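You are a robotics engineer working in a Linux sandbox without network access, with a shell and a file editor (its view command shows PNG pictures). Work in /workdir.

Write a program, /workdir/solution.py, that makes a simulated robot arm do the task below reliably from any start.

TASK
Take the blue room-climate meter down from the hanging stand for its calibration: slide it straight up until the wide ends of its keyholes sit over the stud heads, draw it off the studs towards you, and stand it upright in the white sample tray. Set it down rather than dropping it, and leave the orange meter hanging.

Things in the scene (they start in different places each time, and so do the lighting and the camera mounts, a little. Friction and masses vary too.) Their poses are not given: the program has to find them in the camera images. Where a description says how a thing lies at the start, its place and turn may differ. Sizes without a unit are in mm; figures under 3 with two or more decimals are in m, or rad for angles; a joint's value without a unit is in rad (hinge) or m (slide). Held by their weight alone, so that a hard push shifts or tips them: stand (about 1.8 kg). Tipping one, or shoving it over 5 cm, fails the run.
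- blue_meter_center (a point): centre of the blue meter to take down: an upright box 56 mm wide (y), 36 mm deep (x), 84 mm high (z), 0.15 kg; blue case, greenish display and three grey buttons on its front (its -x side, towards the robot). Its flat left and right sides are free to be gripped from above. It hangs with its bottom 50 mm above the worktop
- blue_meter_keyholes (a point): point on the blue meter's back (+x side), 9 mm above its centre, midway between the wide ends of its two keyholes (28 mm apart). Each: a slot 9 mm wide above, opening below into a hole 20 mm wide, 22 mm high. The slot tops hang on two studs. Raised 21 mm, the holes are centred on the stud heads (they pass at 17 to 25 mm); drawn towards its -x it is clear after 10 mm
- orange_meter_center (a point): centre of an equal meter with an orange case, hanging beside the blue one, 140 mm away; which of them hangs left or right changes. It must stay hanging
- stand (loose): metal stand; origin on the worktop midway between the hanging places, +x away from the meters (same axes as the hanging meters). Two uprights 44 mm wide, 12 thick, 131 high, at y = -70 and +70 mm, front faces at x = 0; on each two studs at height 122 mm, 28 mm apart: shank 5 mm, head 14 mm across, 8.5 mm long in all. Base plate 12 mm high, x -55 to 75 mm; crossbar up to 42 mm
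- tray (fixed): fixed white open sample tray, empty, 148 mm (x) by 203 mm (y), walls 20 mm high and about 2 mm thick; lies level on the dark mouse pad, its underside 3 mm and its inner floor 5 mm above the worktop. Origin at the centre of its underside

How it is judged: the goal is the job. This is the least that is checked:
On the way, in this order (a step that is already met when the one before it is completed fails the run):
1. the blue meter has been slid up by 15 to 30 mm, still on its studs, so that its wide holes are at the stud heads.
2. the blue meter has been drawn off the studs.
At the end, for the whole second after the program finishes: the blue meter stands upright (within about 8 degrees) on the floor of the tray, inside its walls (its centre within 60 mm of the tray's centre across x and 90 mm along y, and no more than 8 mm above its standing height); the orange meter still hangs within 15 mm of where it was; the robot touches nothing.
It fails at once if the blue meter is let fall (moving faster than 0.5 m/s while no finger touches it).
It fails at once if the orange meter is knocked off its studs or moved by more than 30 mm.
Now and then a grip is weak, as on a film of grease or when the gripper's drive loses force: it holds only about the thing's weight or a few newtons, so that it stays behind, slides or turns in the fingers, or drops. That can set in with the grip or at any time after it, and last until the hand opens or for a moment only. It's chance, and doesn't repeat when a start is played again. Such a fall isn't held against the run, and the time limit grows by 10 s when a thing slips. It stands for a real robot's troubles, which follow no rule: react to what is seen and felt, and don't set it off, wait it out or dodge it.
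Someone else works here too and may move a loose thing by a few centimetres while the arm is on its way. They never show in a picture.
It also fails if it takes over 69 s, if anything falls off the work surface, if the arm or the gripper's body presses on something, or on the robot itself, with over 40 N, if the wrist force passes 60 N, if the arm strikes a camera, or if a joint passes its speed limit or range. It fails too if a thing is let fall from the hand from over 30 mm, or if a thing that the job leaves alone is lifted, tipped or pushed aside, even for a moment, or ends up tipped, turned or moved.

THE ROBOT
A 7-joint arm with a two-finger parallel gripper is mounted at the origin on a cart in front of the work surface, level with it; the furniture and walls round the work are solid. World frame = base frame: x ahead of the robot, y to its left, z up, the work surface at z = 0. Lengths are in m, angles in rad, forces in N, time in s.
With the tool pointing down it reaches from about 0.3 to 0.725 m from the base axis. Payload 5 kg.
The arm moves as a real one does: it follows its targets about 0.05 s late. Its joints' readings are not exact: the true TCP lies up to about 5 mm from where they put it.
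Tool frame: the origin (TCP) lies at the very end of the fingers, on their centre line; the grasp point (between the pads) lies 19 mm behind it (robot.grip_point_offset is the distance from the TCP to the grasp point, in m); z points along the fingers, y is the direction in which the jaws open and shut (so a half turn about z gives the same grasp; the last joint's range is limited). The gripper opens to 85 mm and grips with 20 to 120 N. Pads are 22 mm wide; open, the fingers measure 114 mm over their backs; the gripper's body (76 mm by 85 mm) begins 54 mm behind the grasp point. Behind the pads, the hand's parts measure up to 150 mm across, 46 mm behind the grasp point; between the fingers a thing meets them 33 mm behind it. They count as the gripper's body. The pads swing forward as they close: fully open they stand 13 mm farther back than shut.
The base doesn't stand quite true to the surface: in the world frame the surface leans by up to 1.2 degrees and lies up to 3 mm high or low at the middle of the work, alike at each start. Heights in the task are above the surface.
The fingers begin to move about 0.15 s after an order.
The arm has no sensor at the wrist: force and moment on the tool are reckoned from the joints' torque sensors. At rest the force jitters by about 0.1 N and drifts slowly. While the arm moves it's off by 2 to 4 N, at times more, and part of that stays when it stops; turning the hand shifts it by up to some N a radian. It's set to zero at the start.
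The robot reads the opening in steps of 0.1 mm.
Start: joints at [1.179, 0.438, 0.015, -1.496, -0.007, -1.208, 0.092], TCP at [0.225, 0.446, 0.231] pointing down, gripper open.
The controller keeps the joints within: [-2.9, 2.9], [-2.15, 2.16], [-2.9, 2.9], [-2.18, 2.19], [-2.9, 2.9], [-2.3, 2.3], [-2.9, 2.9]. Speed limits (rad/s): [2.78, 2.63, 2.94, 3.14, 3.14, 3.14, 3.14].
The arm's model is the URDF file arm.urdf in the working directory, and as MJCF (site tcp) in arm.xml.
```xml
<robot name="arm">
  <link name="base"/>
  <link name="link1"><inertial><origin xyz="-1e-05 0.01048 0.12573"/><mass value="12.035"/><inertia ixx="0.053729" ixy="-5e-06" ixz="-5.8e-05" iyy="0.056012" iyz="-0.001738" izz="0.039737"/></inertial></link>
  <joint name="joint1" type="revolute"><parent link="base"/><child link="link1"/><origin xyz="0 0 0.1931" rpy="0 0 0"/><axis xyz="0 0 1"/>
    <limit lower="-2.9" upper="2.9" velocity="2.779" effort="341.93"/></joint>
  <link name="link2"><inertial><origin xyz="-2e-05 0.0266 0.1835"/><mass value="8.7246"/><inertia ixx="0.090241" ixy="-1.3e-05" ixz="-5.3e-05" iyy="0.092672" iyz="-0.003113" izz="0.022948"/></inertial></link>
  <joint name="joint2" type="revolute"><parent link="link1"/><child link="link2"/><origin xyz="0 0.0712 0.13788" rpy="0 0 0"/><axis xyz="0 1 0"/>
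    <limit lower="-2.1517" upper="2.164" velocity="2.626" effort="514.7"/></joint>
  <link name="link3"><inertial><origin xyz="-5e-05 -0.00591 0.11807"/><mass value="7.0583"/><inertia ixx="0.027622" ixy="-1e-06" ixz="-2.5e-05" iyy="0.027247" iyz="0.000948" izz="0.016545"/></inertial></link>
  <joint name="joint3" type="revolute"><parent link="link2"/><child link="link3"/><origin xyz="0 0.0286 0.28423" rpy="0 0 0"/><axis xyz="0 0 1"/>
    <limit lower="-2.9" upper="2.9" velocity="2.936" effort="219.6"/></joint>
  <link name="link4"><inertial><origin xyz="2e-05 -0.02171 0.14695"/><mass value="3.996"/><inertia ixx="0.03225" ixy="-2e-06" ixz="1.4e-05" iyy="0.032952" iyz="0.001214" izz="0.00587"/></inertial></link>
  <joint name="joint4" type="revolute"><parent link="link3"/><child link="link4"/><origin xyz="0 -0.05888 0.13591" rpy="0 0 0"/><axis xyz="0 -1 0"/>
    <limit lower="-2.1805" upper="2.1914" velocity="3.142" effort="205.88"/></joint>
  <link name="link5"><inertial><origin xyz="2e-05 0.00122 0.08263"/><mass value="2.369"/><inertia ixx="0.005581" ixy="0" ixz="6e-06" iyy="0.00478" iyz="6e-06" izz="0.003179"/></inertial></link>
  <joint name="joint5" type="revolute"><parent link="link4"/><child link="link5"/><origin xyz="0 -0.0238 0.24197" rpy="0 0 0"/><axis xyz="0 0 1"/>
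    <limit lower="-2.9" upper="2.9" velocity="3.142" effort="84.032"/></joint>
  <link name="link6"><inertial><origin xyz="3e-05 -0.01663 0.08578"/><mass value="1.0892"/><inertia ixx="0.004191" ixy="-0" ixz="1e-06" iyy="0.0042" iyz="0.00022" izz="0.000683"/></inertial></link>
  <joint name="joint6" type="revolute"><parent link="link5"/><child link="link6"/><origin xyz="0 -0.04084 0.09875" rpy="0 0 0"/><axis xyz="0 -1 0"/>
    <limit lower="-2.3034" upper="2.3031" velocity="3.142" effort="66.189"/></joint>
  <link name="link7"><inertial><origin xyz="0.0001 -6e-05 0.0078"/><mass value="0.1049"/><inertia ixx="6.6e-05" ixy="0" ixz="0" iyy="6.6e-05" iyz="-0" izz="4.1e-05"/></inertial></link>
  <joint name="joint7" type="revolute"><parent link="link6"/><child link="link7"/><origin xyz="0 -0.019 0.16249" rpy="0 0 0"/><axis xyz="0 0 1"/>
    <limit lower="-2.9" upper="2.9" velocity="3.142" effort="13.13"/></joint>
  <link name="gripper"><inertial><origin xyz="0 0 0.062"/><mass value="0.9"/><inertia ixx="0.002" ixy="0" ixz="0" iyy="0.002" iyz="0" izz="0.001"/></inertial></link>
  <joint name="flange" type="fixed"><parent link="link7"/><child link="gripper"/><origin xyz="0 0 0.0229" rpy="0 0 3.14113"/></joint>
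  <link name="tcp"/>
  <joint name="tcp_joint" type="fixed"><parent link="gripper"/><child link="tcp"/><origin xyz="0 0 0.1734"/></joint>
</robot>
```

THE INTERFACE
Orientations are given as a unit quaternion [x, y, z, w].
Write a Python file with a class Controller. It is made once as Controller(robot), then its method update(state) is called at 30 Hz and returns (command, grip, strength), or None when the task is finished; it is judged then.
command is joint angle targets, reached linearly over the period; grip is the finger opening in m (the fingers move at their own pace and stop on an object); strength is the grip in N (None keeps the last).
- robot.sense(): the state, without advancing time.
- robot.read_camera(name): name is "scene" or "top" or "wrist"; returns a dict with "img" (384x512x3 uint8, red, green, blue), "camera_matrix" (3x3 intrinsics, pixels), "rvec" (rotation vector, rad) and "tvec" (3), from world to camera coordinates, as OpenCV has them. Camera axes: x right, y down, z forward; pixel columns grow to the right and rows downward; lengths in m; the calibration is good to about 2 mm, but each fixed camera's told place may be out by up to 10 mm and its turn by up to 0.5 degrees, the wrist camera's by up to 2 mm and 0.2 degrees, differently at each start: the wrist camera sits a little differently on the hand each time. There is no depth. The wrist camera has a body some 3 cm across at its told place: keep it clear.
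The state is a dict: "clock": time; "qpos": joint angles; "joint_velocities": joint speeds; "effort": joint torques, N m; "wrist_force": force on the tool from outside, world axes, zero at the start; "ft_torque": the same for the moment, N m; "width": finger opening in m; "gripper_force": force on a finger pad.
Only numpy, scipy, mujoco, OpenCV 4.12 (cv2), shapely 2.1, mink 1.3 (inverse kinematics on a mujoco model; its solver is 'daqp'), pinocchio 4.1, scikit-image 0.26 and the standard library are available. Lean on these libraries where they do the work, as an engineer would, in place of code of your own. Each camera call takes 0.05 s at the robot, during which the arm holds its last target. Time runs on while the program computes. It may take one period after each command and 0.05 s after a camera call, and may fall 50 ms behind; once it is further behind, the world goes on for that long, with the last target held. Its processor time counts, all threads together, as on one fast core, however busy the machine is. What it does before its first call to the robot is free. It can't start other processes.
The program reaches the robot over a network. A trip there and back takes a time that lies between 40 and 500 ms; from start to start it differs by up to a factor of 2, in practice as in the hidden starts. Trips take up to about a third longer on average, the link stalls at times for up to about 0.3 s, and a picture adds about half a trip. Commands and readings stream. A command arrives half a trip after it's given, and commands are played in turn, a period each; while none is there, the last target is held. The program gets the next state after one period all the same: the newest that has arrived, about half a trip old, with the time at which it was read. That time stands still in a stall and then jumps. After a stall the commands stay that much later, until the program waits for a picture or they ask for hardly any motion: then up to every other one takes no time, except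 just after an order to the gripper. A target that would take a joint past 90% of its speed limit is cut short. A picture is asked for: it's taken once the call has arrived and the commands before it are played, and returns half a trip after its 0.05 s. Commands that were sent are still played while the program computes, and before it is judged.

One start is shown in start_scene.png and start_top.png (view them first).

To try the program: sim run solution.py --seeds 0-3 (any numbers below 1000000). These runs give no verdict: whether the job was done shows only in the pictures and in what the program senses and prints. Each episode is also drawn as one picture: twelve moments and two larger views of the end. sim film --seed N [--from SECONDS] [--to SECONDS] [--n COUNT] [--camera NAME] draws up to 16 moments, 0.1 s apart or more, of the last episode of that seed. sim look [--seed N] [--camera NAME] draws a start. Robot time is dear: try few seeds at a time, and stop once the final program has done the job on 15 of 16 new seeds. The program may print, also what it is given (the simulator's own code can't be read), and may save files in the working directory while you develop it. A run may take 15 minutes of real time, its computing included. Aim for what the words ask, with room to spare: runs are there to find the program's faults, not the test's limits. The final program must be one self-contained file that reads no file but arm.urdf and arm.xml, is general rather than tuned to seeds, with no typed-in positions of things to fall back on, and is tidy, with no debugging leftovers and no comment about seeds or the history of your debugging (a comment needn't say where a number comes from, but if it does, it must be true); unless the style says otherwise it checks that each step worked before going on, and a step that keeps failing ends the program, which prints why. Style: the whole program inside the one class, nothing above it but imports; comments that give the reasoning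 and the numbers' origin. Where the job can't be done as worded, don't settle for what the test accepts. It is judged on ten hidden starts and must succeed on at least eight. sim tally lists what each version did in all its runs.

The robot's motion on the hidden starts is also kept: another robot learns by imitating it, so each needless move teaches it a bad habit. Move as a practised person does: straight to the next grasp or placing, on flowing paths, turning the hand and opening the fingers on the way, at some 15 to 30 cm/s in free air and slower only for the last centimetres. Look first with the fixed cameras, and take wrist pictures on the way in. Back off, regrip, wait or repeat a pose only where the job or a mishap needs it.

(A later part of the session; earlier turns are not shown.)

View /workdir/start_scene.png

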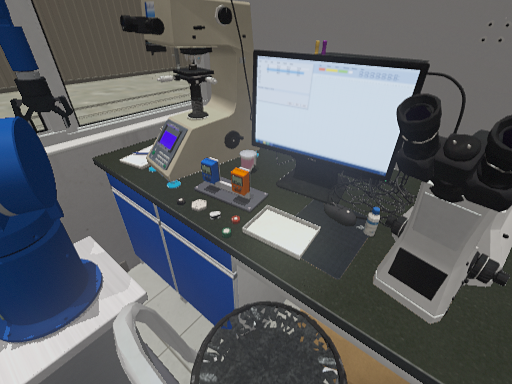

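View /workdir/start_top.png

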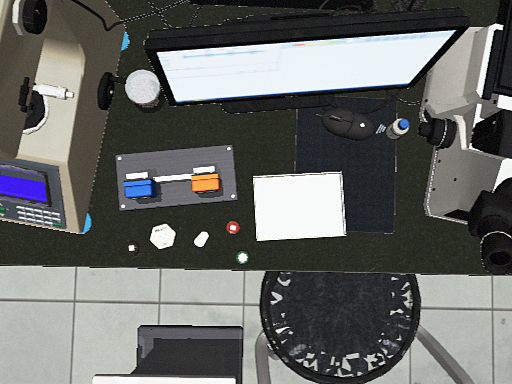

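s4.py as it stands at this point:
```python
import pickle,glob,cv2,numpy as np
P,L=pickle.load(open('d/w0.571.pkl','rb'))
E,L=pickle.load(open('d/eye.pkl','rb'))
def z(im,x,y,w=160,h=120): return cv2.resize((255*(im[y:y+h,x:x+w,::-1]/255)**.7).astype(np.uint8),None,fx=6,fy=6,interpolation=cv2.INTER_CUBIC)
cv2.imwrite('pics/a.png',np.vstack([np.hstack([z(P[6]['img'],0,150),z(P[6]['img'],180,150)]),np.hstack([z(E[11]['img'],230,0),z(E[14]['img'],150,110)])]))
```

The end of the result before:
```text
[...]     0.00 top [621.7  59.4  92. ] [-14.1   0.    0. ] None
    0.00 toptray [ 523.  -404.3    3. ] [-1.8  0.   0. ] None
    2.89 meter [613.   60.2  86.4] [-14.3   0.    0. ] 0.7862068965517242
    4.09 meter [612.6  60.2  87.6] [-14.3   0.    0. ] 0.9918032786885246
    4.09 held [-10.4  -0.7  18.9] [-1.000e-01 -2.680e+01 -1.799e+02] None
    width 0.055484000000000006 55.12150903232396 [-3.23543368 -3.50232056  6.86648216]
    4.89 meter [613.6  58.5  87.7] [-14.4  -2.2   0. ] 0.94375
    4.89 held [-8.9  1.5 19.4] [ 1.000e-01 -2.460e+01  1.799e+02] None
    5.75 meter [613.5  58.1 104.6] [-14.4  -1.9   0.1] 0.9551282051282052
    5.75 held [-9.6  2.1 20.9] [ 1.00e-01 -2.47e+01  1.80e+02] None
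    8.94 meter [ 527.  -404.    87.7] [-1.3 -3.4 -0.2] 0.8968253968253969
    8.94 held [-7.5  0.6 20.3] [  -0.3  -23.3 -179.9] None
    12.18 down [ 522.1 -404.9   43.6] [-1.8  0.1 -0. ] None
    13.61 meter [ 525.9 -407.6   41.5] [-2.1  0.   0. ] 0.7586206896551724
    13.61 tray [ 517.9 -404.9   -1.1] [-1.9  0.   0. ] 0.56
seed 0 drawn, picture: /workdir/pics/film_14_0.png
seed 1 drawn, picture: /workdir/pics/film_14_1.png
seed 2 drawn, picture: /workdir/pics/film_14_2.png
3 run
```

```bash
cd /workdir; cat > pl.py <<'E'
import pickle,sys,cv2,numpy as np,solution
np.set_printoptions(precision=1,suppress=True,linewidth=200)
class R: grip_point_offset=.0187
C=solution.Controller(R())
S,L=pickle.load(open(f'd/r{sys.argv[1]}.pkl','rb'))
a,b=float(sys.argv[2]),float(sys.argv[3]);k=int(sys.argv[4]) if len(sys.argv)>4 else 1
for i,(st,q,T,g) in enumerate(L):
    if a<=st['clock']<=b and (i%k==0 or any(s['i']==i for s in S)): print(f"{st['clock']:.2f}",'P' if any(s['i']==i for s in S) else ' ',T[:3,3]*1e3,C.hand_at(st['qpos'])[:3,3]*1e3,st['wrist_force'],round(st['width']*1e3,1),round(st['gripper_force'],1),g,round(np.abs(st['joint_velocities']).max(),2))
E
python pl.py 1799221613_129 0 16 2; cat > sh.py <<'E'
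import pickle,sys,cv2,numpy as np
S,L=pickle.load(open(f'd/r{sys.argv[1]}.pkl','rb'))
ims=[s['rgb'][...,::-1].copy() for s in S]
for im,s in zip(ims,S): cv2.putText(im,f"{s['t']:.1f}",(5,20),0,.7,(0,255,255),2)
ims+=[ims[0]*0]*(-len(ims)%4)
cv2.imwrite('pics/a.png',np.vstack([np.hstack(ims[i:i+4]) for i in range(0,len(ims),4)]))
E
python sh.py 1799221613_129
```

View /workdir/pics/a.png

```text
0.00 P [224.9 446.  249.5] [224.8 446.2 249.5] [0. 0. 0.] 85.4 0.0 0.085 0.0
0.23   [225.4 444.8 249.4] [224.8 446.2 249.5] [-0.1 -0.  -0.1] 85.4 0.0 0.085 0.0
0.29   [226.7 441.9 249.1] [224.8 446.2 249.5] [0.1 0.1 0.1] 85.4 0.0 0.085 0.0
0.37   [229.  436.5 248.7] [224.5 446.4 250. ] [-0.5  0.3  0.2] 85.4 0.0 0.085 0.13
0.42   [232.6 428.  248. ] [225.4 445.3 250.4] [-0.3  0.1  0.1] 85.4 0.0 0.085 0.09
0.49   [237.4 416.6 247.1] [226.8 443.7 250.4] [0.2 0.5 0.8] 84.9 0.0 0.085 0.07
0.56   [243.4 402.4 246. ] [227.8 440.5 248.9] [-0.3  1.2  0.6] 84.9 0.0 0.085 0.27
0.63   [250.1 386.6 244.8] [230.6 430.7 246.5] [ 1.1  1.7 -0.2] 84.9 0.0 0.085 0.44
0.69   [257.  370.  243.5] [234.1 420.2 245.2] [ 0.7  1.5 -0.5] 84.9 0.0 0.085 0.52
0.76   [263.9 353.4 242.1] [239.3 406.6 244.2] [0.2 0.4 0.2] 84.9 0.0 0.085 0.61
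0.82   [270.8 336.9 240.8] [245.9 390.8 243.2] [ 0.2  0.1 -0.4] 84.9 0.0 0.085 0.67
0.89   [277.6 320.3 239.5] [253.3 373.7 242.4] [-0.1 -0.2  0.1] 84.9 0.0 0.085 0.69
0.96   [284.5 303.7 238.2] [260.5 356.7 241.4] [-0.4 -0.4  0.4] 84.9 0.0 0.085 0.68
1.03   [291.4 287.1 236.9] [268.5 338.  240.3] [ 0.3 -0.8  1.1] 84.9 0.0 0.085 0.66
1.10   [298.3 270.5 235.6] [275.6 321.5 239.1] [-0.6 -1.   0.7] 84.9 0.0 0.085 0.66
1.16   [305.2 254.  234.2] [281.6 307.  238. ] [-0.4 -1.2  0.9] 84.9 0.0 0.085 0.65
1.23   [312.2 237.5 232.9] [288.6 290.5 236.7] [-0.6  0.1  1.4] 84.9 0.0 0.085 0.63
1.30   [319.4 221.  231.6] [296.4 271.8 235.3] [-0.6 -0.3  0.4] 84.9 0.0 0.085 0.62
1.37   [326.8 204.6 230.2] [303.5 255.3 234. ] [-0.1 -0.7  0.1] 84.9 0.0 0.085 0.6
1.43   [334.4 188.4 228.9] [309.7 240.9 233. ] [ 0.2 -1.1 -0.5] 84.9 0.0 0.085 0.61
1.49   [342.5 172.4 227.5] [317.  224.5 231.7] [-0.6 -1.3 -0.5] 84.9 0.0 0.085 0.64
1.57   [351.3 156.7 226.2] [325.3 206.1 230.4] [-1.  -1.3  0.2] 84.9 0.0 0.085 0.67
1.62   [361.  141.7 224.8] [332.1 191.9 229.3] [-1.7 -1.4 -0.4] 84.9 0.0 0.085 0.69
1.70   [372.2 127.6 223.4] [340.7 176.4 228.3] [-3.1 -0.7 -0.5] 84.9 0.0 0.085 0.79
1.77   [385.1 115.2 222. ] [350.9 161.8 229.3] [-2.  0. -1.] 84.9 0.0 0.085 1.53
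1.82   [399.8 104.9 220.6] [359.5 143.6 228.5] [-1.7 -1.8 -0.4] 84.9 0.0 0.085 1.48
1.89   [415.8  96.7 219.4] [369.9 123.9 226.7] [-2.  -2.5 -0.1] 84.9 0.0 0.085 0.88
1.96   [432.6  90.4 218.1] [381.7 110.6 224.9] [-2. -2.  0.] 84.9 0.0 0.085 0.58
2.02   [449.8  85.3 216.7] [395.3 102.1 223.1] [-1.7 -1.2  0.1] 84.9 0.0 0.085 0.83
2.10   [467.3  81.4 215.2] [413.   92.8 221.4] [-2.6 -2.2 -0.4] 84.9 0.0 0.085 1.17
2.16   [484.9  78.2 213.3] [427.7  86.9 220.2] [-2.3 -2.   0.1] 84.9 0.0 0.085 1.29
2.23   [502.5  75.7 210.9] [445.   81.7 219. ] [-3.1 -1.8  0.4] 84.9 0.0 0.085 1.33
2.30   [520.2  73.7 208. ] [464.7  76.9 217.4] [-2.9 -1.2  0.8] 84.9 0.0 0.085 1.37
2.37   [537.6  72.1 204.2] [481.6  75.1 215.4] [-2.7 -1.7 -0. ] 84.9 0.0 0.085 0.89
2.43   [553.9  70.9 199.5] [499.7  74.5 213.9] [-2.8 -0.9 -0.4] 84.9 0.0 0.085 0.72
2.50   [567.5  69.9 194. ] [518.6  72.4 212. ] [-2.3 -1.4 -0.9] 84.9 0.0 0.085 0.62
2.56   [577.7  69.1 188.1] [534.   70.9 208.7] [-2.2 -1.  -0.6] 84.9 0.0 0.085 0.63
2.62   [584.3  68.4 182.6] [550.1  70.3 203.1] [-1.9 -2.1  0.1] 84.9 0.0 0.085 0.59
2.69   [587.7  67.9 178.4] [564.2  70.2 196.7] [-1.8 -1.4  0.9] 84.9 0.0 0.085 0.51
2.77   [589.1  67.6 176.2] [576.2  69.1 189.3] [-0.9 -1.2  0.6] 84.9 0.0 0.085 0.39
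2.83   [589.4  67.5 175.6] [582.   68.1 183.8] [-1.5 -1.4  0.3] 84.9 0.0 0.085 0.28
2.89 P [589.5  67.5 175.5] [585.6  67.1 178.6] [-2.  -1.2 -0.8] 84.9 0.0 0.085 0.19
3.20   [589.4  67.4 174.5] [588.5  66.7 176. ] [-2.2 -1.4 -0.4] 84.9 0.0 0.085 0.02
3.26   [589.5  67.2 171.3] [589.   66.9 176.4] [-2.  -1.5 -0.6] 84.9 0.0 0.085 0.01
3.33   [590.   66.8 165.2] [589.4  67.1 176.7] [-2.1 -1.8 -0.3] 84.9 0.0 0.085 0.04
3.40   [591.8  66.  156.8] [590.9  68.  177.4] [-2.  -1.7 -0.4] 84.9 0.0 0.085 0.19
3.47   [594.9  65.  147.5] [593.9  69.1 177. ] [-1.7 -1.7  0.8] 84.9 0.0 0.085 0.36
3.53   [598.8  63.9 138.3] [595.8  69.2 172.2] [-1.6 -1.9  1.1] 84.9 0.0 0.085 0.39
3.60   [602.7  62.9 129.7] [596.7  68.  163.1] [-1.4 -1.7  1.9] 84.9 0.0 0.085 0.32
3.66   [606.1  62.  122.7] [596.6  65.9 152.2] [-2.6 -1.7  0.1] 84.9 0.0 0.085 0.38
3.73   [608.4  61.4 117.9] [598.1  63.2 138.5] [-3.  -1.9 -0.2] 84.9 0.0 0.085 0.39
3.79   [610.   61.  114.5] [601.8  62.1 130. ] [-2.5 -1.6  0.6] 84.9 0.0 0.085 0.36
3.87   [611.4  60.6 111.6] [606.3  61.2 121.3] [-2.1 -1.2  0.7] 84.9 0.0 0.085 0.3
3.92   [612.5  60.4 109.5] [608.3  60.4 116.3] [-2.1 -1.2  0.8] 84.9 0.0 0.085 0.3
4.00   [612.9  60.3 108.5] [609.7  59.7 112.5] [-2.3 -1.2  0.7] 84.9 0.0 0.085 0.25
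4.06   [613.   60.2 108.4] [611.   59.6 111.2] [-1.9 -1.5  0.9] 84.9 0.0 0.085 0.22
4.09 P [613.   60.2 108.4] [611.6  59.6 110.5] [-1.8 -1.5  1.2] 84.9 0.0 0.0 0.18
4.35   [613.   60.2 108.4] [613.2  59.4 109.1] [-2.1 -1.5  1.2] 84.9 0.0 0.0 0.0
4.42   [613.   60.2 108.4] [613.2  59.4 109.1] [-1.9 -1.6  1.5] 84.9 0.0 0.0 0.0
4.48   [613.   60.2 108.4] [613.2  59.4 109.1] [-2.1 -1.5  1.3] 84.9 0.0 0.0 0.0
4.56   [613.   60.2 108.4] [613.2  59.4 109.1] [-2.1 -1.5  1.4] 84.9 0.0 0.0 0.0
4.62   [613.   60.2 108.4] [613.2  59.4 109.1] [-1.8 -1.5  1.1] 81.7 0.0 0.0 0.0
4.68   [613.   60.2 108.4] [613.2  59.4 109.1] [-2.  -1.6  1.2] 72.8 0.0 0.0 0.0
4.75   [613.   60.2 108.4] [613.2  59.4 109.1] [-2.2 -1.4  1.2] 63.5 0.0 0.0 0.0
4.82   [613.   60.2 108.4] [613.2  59.6 109.1] [-4.4 -2.6  6. ] 55.5 55.0 0.0 0.01
4.89 P [613.   60.2 108.5] [613.2  60.  109.1] [-3.2 -3.5  6.9] 55.5 55.1 0.0 0.01
5.19   [613.   60.2 109.5] [613.2  60.2 109.1] [-2.1 -3.4  7. ] 55.5 55.1 0.0 0.0
5.25   [613.   60.2 111.7] [613.2  60.2 109.1] [-2.3 -3.4  7.1] 55.5 55.1 0.0 0.0
5.33   [613.   60.2 115. ] [613.3  60.2 109.1] [-5.1 -2.7  6. ] 55.5 55.1 0.0 0.01
5.39   [613.   60.2 118.3] [613.4  60.3 109.2] [-4.3 -2.3  5.7] 55.5 55.1 0.0 0.3
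5.46   [613.   60.2 121.6] [613.5  60.4 109.2] [-2.3  0.1  3.8] 55.5 54.9 0.0 0.36
5.52   [613.   60.2 125. ] [613.1  59.3 109.6] [-1.4  1.3 -1.8] 55.5 54.4 0.0 0.41
5.59   [613.   60.2 127.7] [612.8  59.2 111.9] [-1.7  0.9 -2. ] 55.5 54.3 0.0 0.38
5.66   [613.   60.2 129.1] [612.8  59.4 115.3] [-1.9 -0.7 -1.2] 55.5 54.4 0.0 0.36
5.72   [613.   60.2 129.4] [613.   59.4 119.1] [-2.  -1.5 -0.7] 55.5 54.4 0.0 0.32
5.75 P [612.9  60.3 129.4] [613.2  59.5 120.5] [-2.1 -1.8 -0.9] 55.5 54.4 0.0 0.29
6.01   [612.6  60.3 129.4] [613.2  60.4 127.8] [-4.1 -1.1 -1. ] 55.5 54.5 0.0 0.01
6.08   [611.4  60.7 129.4] [613.2  60.6 128. ] [-2.8 -1.4 -0.8] 55.5 54.5 0.0 0.01
6.14   [609.3  61.2 129.4] [613.2  60.8 128.3] [-2.5 -1.3 -0.9] 55.5 54.5 0.0 0.01
6.21   [607.1  61.7 129.4] [613.3  61.  128.8] [-3.4 -1.4 -1.2] 55.5 54.5 0.0 0.02
6.28   [604.8  62.3 129.4] [613.4  61.6 129.8] [-3.8 -1.2 -1.7] 55.5 54.5 0.0 0.18
6.34   [602.4  62.9 129.4] [612.2  61.8 130.7] [-1.1 -1.7 -1. ] 55.5 54.5 0.0 0.18
6.41   [599.1  63.8 129.4] [608.8  61.5 130.4] [-1.6 -1.7 -1.3] 55.5 54.5 0.0 0.2
6.47   [593.5  65.2 129.4] [604.8  61.2 129.8] [-3.1 -2.4 -1.9] 55.5 54.5 0.0 0.2
6.55   [585.1  67.3 129.4] [601.9  62.5 129.7] [-2.3 -1.8 -1.6] 55.5 54.5 0.0 0.25
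6.61   [575.3  69.7 129.4] [599.6  63.6 129.7] [-2.1 -1.6 -1.8] 55.5 54.5 0.0 0.37
6.67   [565.9  70.1 129.4] [595.   64.9 129.5] [-1.5 -1.7 -1.7] 55.5 54.5 0.0 0.6
6.75   [558.1  67.3 129.4] [586.1  67.1 128.9] [-0.7 -1.5 -2. ] 55.5 54.5 0.0 0.84
6.82   [551.7  61.  129.4] [575.4  69.4 128.5] [-1.3 -1.2 -1.9] 55.5 54.5 0.0 0.88
6.88   [546.2  51.  129.4] [566.1  70.8 128.6] [-2.  -0.4 -1.5] 55.5 54.5 0.0 0.81
6.94   [541.1  37.6 129.4] [557.4  71.2 129.3] [-2.6 -0.2 -2. ] 55.5 54.5 0.0 0.78
7.01   [536.3  21.5 129.4] [551.1  68.7 130. ] [-2.3  0.1 -1.1] 55.5 54.5 0.0 0.83
7.08   [531.7   4.3 129.4] [545.9  61.7 130.2] [-2.2 -2.  -1.9] 55.5 54.5 0.0 0.46
7.15   [527.2 -13.2 129.4] [541.   52.5 129.8] [-3.3  2.2 -3.6] 55.5 54.5 0.0 1.26
7.22   [523.  -30.7 129.4] [537.   31.6 132.3] [-2.   1.1 -1.1] 55.5 54.5 0.0 1.91
7.28   [519.5 -48.3 129.4] [530.4   4.3 134. ] [-3.2 -2.6 -1. ] 55.5 54.5 0.0 2.49
7.34   [516.7 -66.1 129.4] [524.5 -15.  133.9] [-3.4 -2.1 -1.6] 55.5 54.5 0.0 2.71
7.42   [514.6 -84.  129.4] [518.  -31.8 130.2] [-2.2 -0.  -2.4] 55.5 54.5 0.0 2.62
7.47   [ 513.1 -101.9  129.4] [514.5 -44.5 127.7] [-3.3 -0.5 -2.7] 55.5 54.5 0.0 2.41
7.54   [ 512.1 -119.9  129.4] [513.1 -59.3 127. ] [-3.1 -1.  -3. ] 55.5 54.5 0.0 2.14
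7.61   [ 511.6 -137.9  129.4] [513.4 -76.  128.2] [-1.5 -0.6 -1.6] 55.5 54.5 0.0 1.87
7.67   [ 511.4 -155.9  129.4] [511.8 -94.7 128.9] [-1.3 -2.6 -2.3] 55.5 54.5 0.0 2.25
7.74   [ 511.4 -173.9  129.4] [ 508.7 -109.7  128.2] [-3.3 -2.1 -3.1] 55.5 54.5 0.0 2.74
7.81   [ 511.8 -191.9  129.4] [ 510.1 -122.1  130.4] [-2.9 -0.7 -3.4] 55.5 54.5 0.0 2.81
7.88   [ 512.3 -209.9  129.4] [ 513.5 -136.9  133.9] [-1.9 -0.6 -1.9] 55.5 54.5 0.0 2.81
7.95   [ 512.9 -227.9  129.3] [ 514.5 -153.8  134.9] [-2.3 -0.4 -1.4] 55.5 54.5 0.0 2.81
8.02   [ 513.7 -245.8  129.1] [ 515.6 -176.3  135.2] [-1.5  0.6 -2. ] 55.5 54.5 0.0 2.35
8.08   [ 514.6 -263.8  128.8] [ 517.2 -205.   136.1] [-1.5 -2.6 -0.4] 55.5 54.5 0.0 1.25
8.14   [ 515.6 -281.8  128.4] [ 516.4 -225.3  135.2] [-2.5 -2.8 -1.4] 55.5 54.5 0.0 1.05
8.22   [ 516.6 -299.7  127.8] [ 515.2 -244.2  133.4] [-2.8 -1.  -2.5] 55.5 54.5 0.0 0.85
8.28   [ 517.7 -317.7  127. ] [ 516.1 -260.4  132.9] [-2.5 -1.1 -2.1] 55.5 54.4 0.0 0.71
8.35   [ 518.8 -335.6  126. ] [ 517.9 -277.7  133.1] [-2.  -0.9 -1.9] 55.5 54.4 0.0 0.62
8.41   [ 520.  -353.3  124.5] [ 519.4 -293.3  133. ] [-1.2 -1.1 -1.7] 55.5 54.4 0.0 0.64
8.47   [ 521.2 -369.7  122.5] [ 520.8 -311.3  132.4] [-0.9 -1.5 -1.6] 55.5 54.4 0.0 0.65
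8.55   [ 522.2 -383.5  120.1] [ 522.3 -331.5  131.2] [-2.2 -1.8 -2.6] 55.5 54.4 0.0 0.68
8.62   [ 523.  -394.   117.3] [ 523.9 -349.2  129.9] [-2.4 -2.4 -2. ] 55.5 54.4 0.0 0.68
8.68   [ 523.5 -401.1  114.1] [ 525.6 -365.9  128. ] [-1.7 -2.  -1.8] 55.5 54.4 0.0 0.63
8.75   [ 523.8 -404.4  110.9] [ 527.1 -380.4  125.3] [-1.6 -2.7 -2.6] 55.5 54.4 0.0 0.51
8.82   [ 523.8 -405.   109. ] [ 527.9 -391.3  121.9] [-1.1 -3.2 -2.2] 55.5 54.4 0.0 0.36
8.88   [ 523.8 -405.   108.6] [ 528.2 -398.4  118. ] [-1.  -2.4 -1.8] 55.5 54.4 0.0 0.21
8.94 P [ 523.8 -405.   108.5] [ 527.8 -401.5  114.2] [-0.6 -2.3 -2.4] 55.5 54.4 0.0 0.14
9.25   [ 523.8 -405.   107.5] [ 524.4 -403.   109.2] [-1.2 -1.6 -2.3] 55.5 54.4 0.0 0.04
9.31   [ 523.8 -405.   104.3] [ 524.3 -402.8  109.2] [-1.3 -1.4 -2.5] 55.5 54.4 0.0 0.01
9.38   [ 523.8 -405.    98.9] [ 524.6 -403.7  109.7] [-1.7 -1.6 -2. ] 55.5 54.4 0.0 0.02
9.44   [ 523.8 -405.    92.4] [ 524.6 -404.1  109.5] [-1.3 -2.  -1.5] 55.5 54.4 0.0 0.05
9.52   [ 523.8 -405.    86.1] [ 524.4 -403.2  106.7] [-1.8 -2.3 -0.9] 55.5 54.4 0.0 0.12
9.58   [ 523.8 -405.    81.4] [ 524.9 -403.8  101.7] [-2.  -1.7 -1.1] 55.5 54.4 0.0 0.2
9.64   [ 523.8 -405.    79.1] [ 525.6 -405.    95.7] [-1.5 -1.8 -0.6] 55.5 54.4 0.0 0.2
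9.71   [ 523.8 -405.    78.6] [ 525.7 -405.5   88. ] [-1.7 -1.6 -1.4] 55.5 54.4 0.0 0.19
9.78   [ 523.8 -405.    78.5] [ 525.2 -405.3   81. ] [-1.8 -1.6 -2. ] 55.5 54.4 0.0 0.14
9.85   [ 523.8 -405.    78.5] [ 523.9 -404.3   76.2] [-2.3 -1.3 -2.6] 55.5 54.4 0.0 0.04
9.92   [ 523.8 -405.    78.5] [ 523.4 -404.1   75.4] [-1.7 -1.5 -1.8] 55.5 54.4 0.0 0.01
9.97   [ 523.8 -405.    78.5] [ 523.  -404.5   75.3] [-1.7 -1.7 -2.1] 55.5 54.4 0.0 0.01
10.04   [ 523.8 -405.    78.5] [ 522.7 -404.9   75.3] [-2.2 -1.3 -1.8] 55.5 54.4 0.0 0.01
10.11   [ 523.8 -405.    78.3] [ 522.5 -405.    75.3] [-2.  -1.4 -2.1] 55.5 54.4 0.0 0.0
10.18   [ 523.8 -405.    77.9] [ 522.4 -404.9   75.1] [-2.1 -1.6 -2.3] 55.5 54.4 0.0 0.01
10.24   [ 523.8 -405.    77.4] [ 522.4 -404.9   75.5] [-2.  -1.5 -2.2] 55.5 54.4 0.0 0.02
10.32   [ 523.8 -405.    77. ] [ 522.6 -405.3   76.4] [-1.8 -1.4 -2.5] 55.5 54.4 0.0 0.02
10.38   [ 523.8 -405.    76.5] [ 523.  -405.5   77. ] [-2.1 -1.2 -2.2] 55.5 54.4 0.0 0.03
10.44   [ 523.8 -405.    76. ] [ 523.2 -405.6   77.2] [-1.7 -1.6 -2.3] 55.5 54.4 0.0 0.01
10.52   [ 523.8 -405.    75.6] [ 523.3 -405.7   77.2] [-2.1 -1.6 -2.6] 55.5 54.4 0.0 0.01
10.57   [ 523.8 -405.    75.1] [ 523.4 -405.8   77.2] [-2.  -1.6 -2.5] 55.5 54.4 0.0 0.01
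10.64   [ 523.8 -405.    74.6] [ 523.6 -405.9   77.2] [-2.1 -1.6 -2.3] 55.5 54.4 0.0 0.01
10.71   [ 523.8 -405.    74.2] [ 523.7 -406.    77.3] [-1.8 -1.4 -2.6] 55.5 54.4 0.0 0.01
10.78   [ 523.8 -405.    73.7] [ 523.9 -406.2   77.3] [-2.  -1.4 -2.5] 55.5 54.4 0.0 0.01
10.84   [ 523.8 -405.    73.2] [ 524.1 -406.3   77.4] [-2.1 -1.7 -2.5] 55.5 54.4 0.0 0.01
10.91   [ 523.8 -405.    72.8] [ 524.2 -406.4   77.4] [-2.  -1.9 -2.6] 55.5 54.4 0.0 0.01
10.98   [ 523.8 -405.    72.3] [ 524.4 -406.5   77.4] [-1.8 -1.8 -2.2] 55.5 54.4 0.0 0.01
11.05   [ 523.8 -405.    71.8] [ 524.4 -406.5   76.8] [-1.8 -1.8 -2.4] 55.5 54.4 0.0 0.03
11.11   [ 523.8 -405.    71.4] [ 524.2 -406.2   75.6] [-1.7 -1.7 -1.9] 55.5 54.4 0.0 0.03
11.18   [ 523.8 -405.    70.9] [ 523.9 -405.9   74. ] [-1.6 -1.7 -2.1] 55.5 54.4 0.0 0.04
11.24   [ 523.8 -405.    70.4] [ 523.7 -405.7   72.7] [-1.9 -1.7 -1.8] 55.5 54.4 0.0 0.03
11.31   [ 523.8 -405.    70. ] [ 523.6 -405.6   71.7] [-1.8 -1.8 -1.5] 55.5 54.4 0.0 0.02
11.38   [ 523.8 -405.    69.5] [ 523.6 -405.5   71.1] [-2.  -1.9 -1.7] 55.5 54.4 0.0 0.01
11.44   [ 523.8 -405.    69. ] [ 523.6 -405.5   70.7] [-2.1 -2.1 -1.7] 55.5 54.4 0.0 0.01
11.51   [ 523.8 -405.    68.6] [ 523.6 -405.5   70.3] [-2.  -2.  -1.4] 55.5 54.4 0.0 0.01
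11.58   [ 523.8 -405.    68.1] [ 523.7 -405.5   69.8] [-1.8 -2.  -1.9] 55.5 54.4 0.0 0.01
11.64   [ 523.8 -405.    67.6] [ 523.7 -405.5   69.4] [-1.9 -1.7 -1.6] 55.5 54.4 0.0 0.01
11.72   [ 523.8 -405.    67.2] [ 523.3 -405.1   68.5] [-1.8 -2.1 -1.7] 55.5 54.4 0.0 0.01
11.78   [ 523.8 -405.    66.7] [ 523.1 -405.1   67.9] [-1.7 -1.9 -1.5] 55.5 54.4 0.0 0.01
11.85   [ 523.8 -405.    66.2] [ 522.9 -405.4   67.4] [-1.4 -2.  -1.4] 55.5 54.4 0.0 0.01
11.91   [ 523.8 -405.    65.8] [ 522.8 -405.6   67. ] [-1.5 -1.9 -1.4] 55.5 54.4 0.0 0.01
11.98   [ 523.8 -405.    65.3] [ 522.8 -405.6   66.4] [-1.5 -2.  -1.2] 55.5 54.4 0.0 0.01
12.04   [ 523.8 -405.    64.8] [ 522.8 -405.6   66. ] [-1.4 -2.3 -1.3] 55.5 54.4 0.0 0.01
12.11   [ 523.8 -405.    64.4] [ 522.8 -405.6   65.6] [-1.4 -2.  -1.6] 55.5 54.4 0.0 0.01
12.18   [ 523.8 -405.    64.1] [ 522.9 -405.6   65.2] [-1.7 -1.5  3.7] 55.5 54.9 0.085 0.02
12.25   [ 523.8 -405.    64.1] [ 523.1 -405.6   65. ] [-5.  -0.4 19.2] 55.5 56.6 0.085 0.01
12.31   [ 523.8 -405.    64.1] [ 523.2 -405.6   65. ] [-6.7  0.  21.4] 55.5 56.9 0.085 0.01
12.38   [ 523.8 -405.    64.1] [ 523.2 -405.6   65. ] [-7.9  0.2 24.2] 55.5 57.2 0.085 0.0
12.44   [ 523.8 -405.    64.1] [ 523.2 -405.6   65. ] [-7.7  0.2 24.2] 55.5 57.2 0.085 0.0
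12.52   [ 523.8 -405.    64.1] [ 523.2 -405.8   64.7] [-1.3 -2.3  0.2] 63.6 0.0 0.085 0.01
12.57   [ 523.8 -405.    64.1] [ 523.1 -405.7   64.3] [-1.4 -1.9 -0. ] 71.9 0.0 0.085 0.01
12.64   [ 523.8 -405.    64.1] [ 523.  -405.6   64. ] [-1.6 -2.4  0.3] 80.8 0.0 0.085 0.01
12.71   [ 523.8 -405.    64.1] [ 522.9 -405.5   63.8] [-1.4 -2.3  0.3] 84.9 0.0 0.085 0.0
12.78   [ 523.8 -405.    64.2] [ 522.9 -405.5   63.8] [-1.5 -2.3  0.3] 84.9 0.0 0.085 0.0
12.84   [ 523.3 -405.    65.1] [ 522.9 -405.5   63.8] [-1.2 -2.3  0.2] 84.9 0.0 0.085 0.0
12.91   [ 521.9 -405.    68. ] [ 523.  -405.5   63.8] [-1.4 -2.5  0.3] 84.9 0.0 0.085 0.01
12.98   [ 519.1 -404.9   73.5] [ 523.5 -405.    63.8] [-1.5 -2.3 -0. ] 84.9 0.0 0.085 0.01
13.04   [ 515.2 -404.8   81.2] [ 523.8 -404.7   63.8] [-1.3 -2.2  0. ] 84.9 0.0 0.085 0.01
13.11   [ 510.8 -404.6   90. ] [ 523.2 -404.6   63.7] [-0.9 -2.5 -0.4] 84.9 0.0 0.085 0.05
13.18   [ 506.3 -404.5   98.9] [ 520.  -404.    66.3] [-1.3 -2.5 -1.3] 84.9 0.0 0.085 0.2
13.24   [ 501.8 -404.3  107.7] [ 515.4 -402.8   72.3] [-2.1 -1.9 -1.5] 84.9 0.0 0.085 0.32
13.31   [ 497.7 -404.2  115.8] [ 510.8 -403.1   83.6] [-2.  -1.3 -0.6] 84.9 0.0 0.085 0.4
13.38   [ 494.7 -404.1  121.8] [ 506.8 -404.3   96.7] [-1.7 -2.2 -0.1] 84.9 0.0 0.085 0.39
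13.44   [ 493.  -404.   125.2] [ 502.9 -405.2  108.7] [-2.3 -2.4  0.2] 84.9 0.0 0.085 0.34
13.51   [ 492.3 -404.   126.5] [ 498.9 -405.4  118.3] [-2.8 -1.7  0.4] 84.9 0.0 0.085 0.27
13.57   [ 492.3 -404.   126.6] [ 495.6 -405.4  125.1] [-2.7 -1.6  0.2] 84.9 0.0 0.085 0.17
13.61 P [ 492.3 -404.   126.6] [ 494.5 -405.4  127.4] [-2.4 -1.5  0. ] 84.9 0.0 0.085 0.12
```

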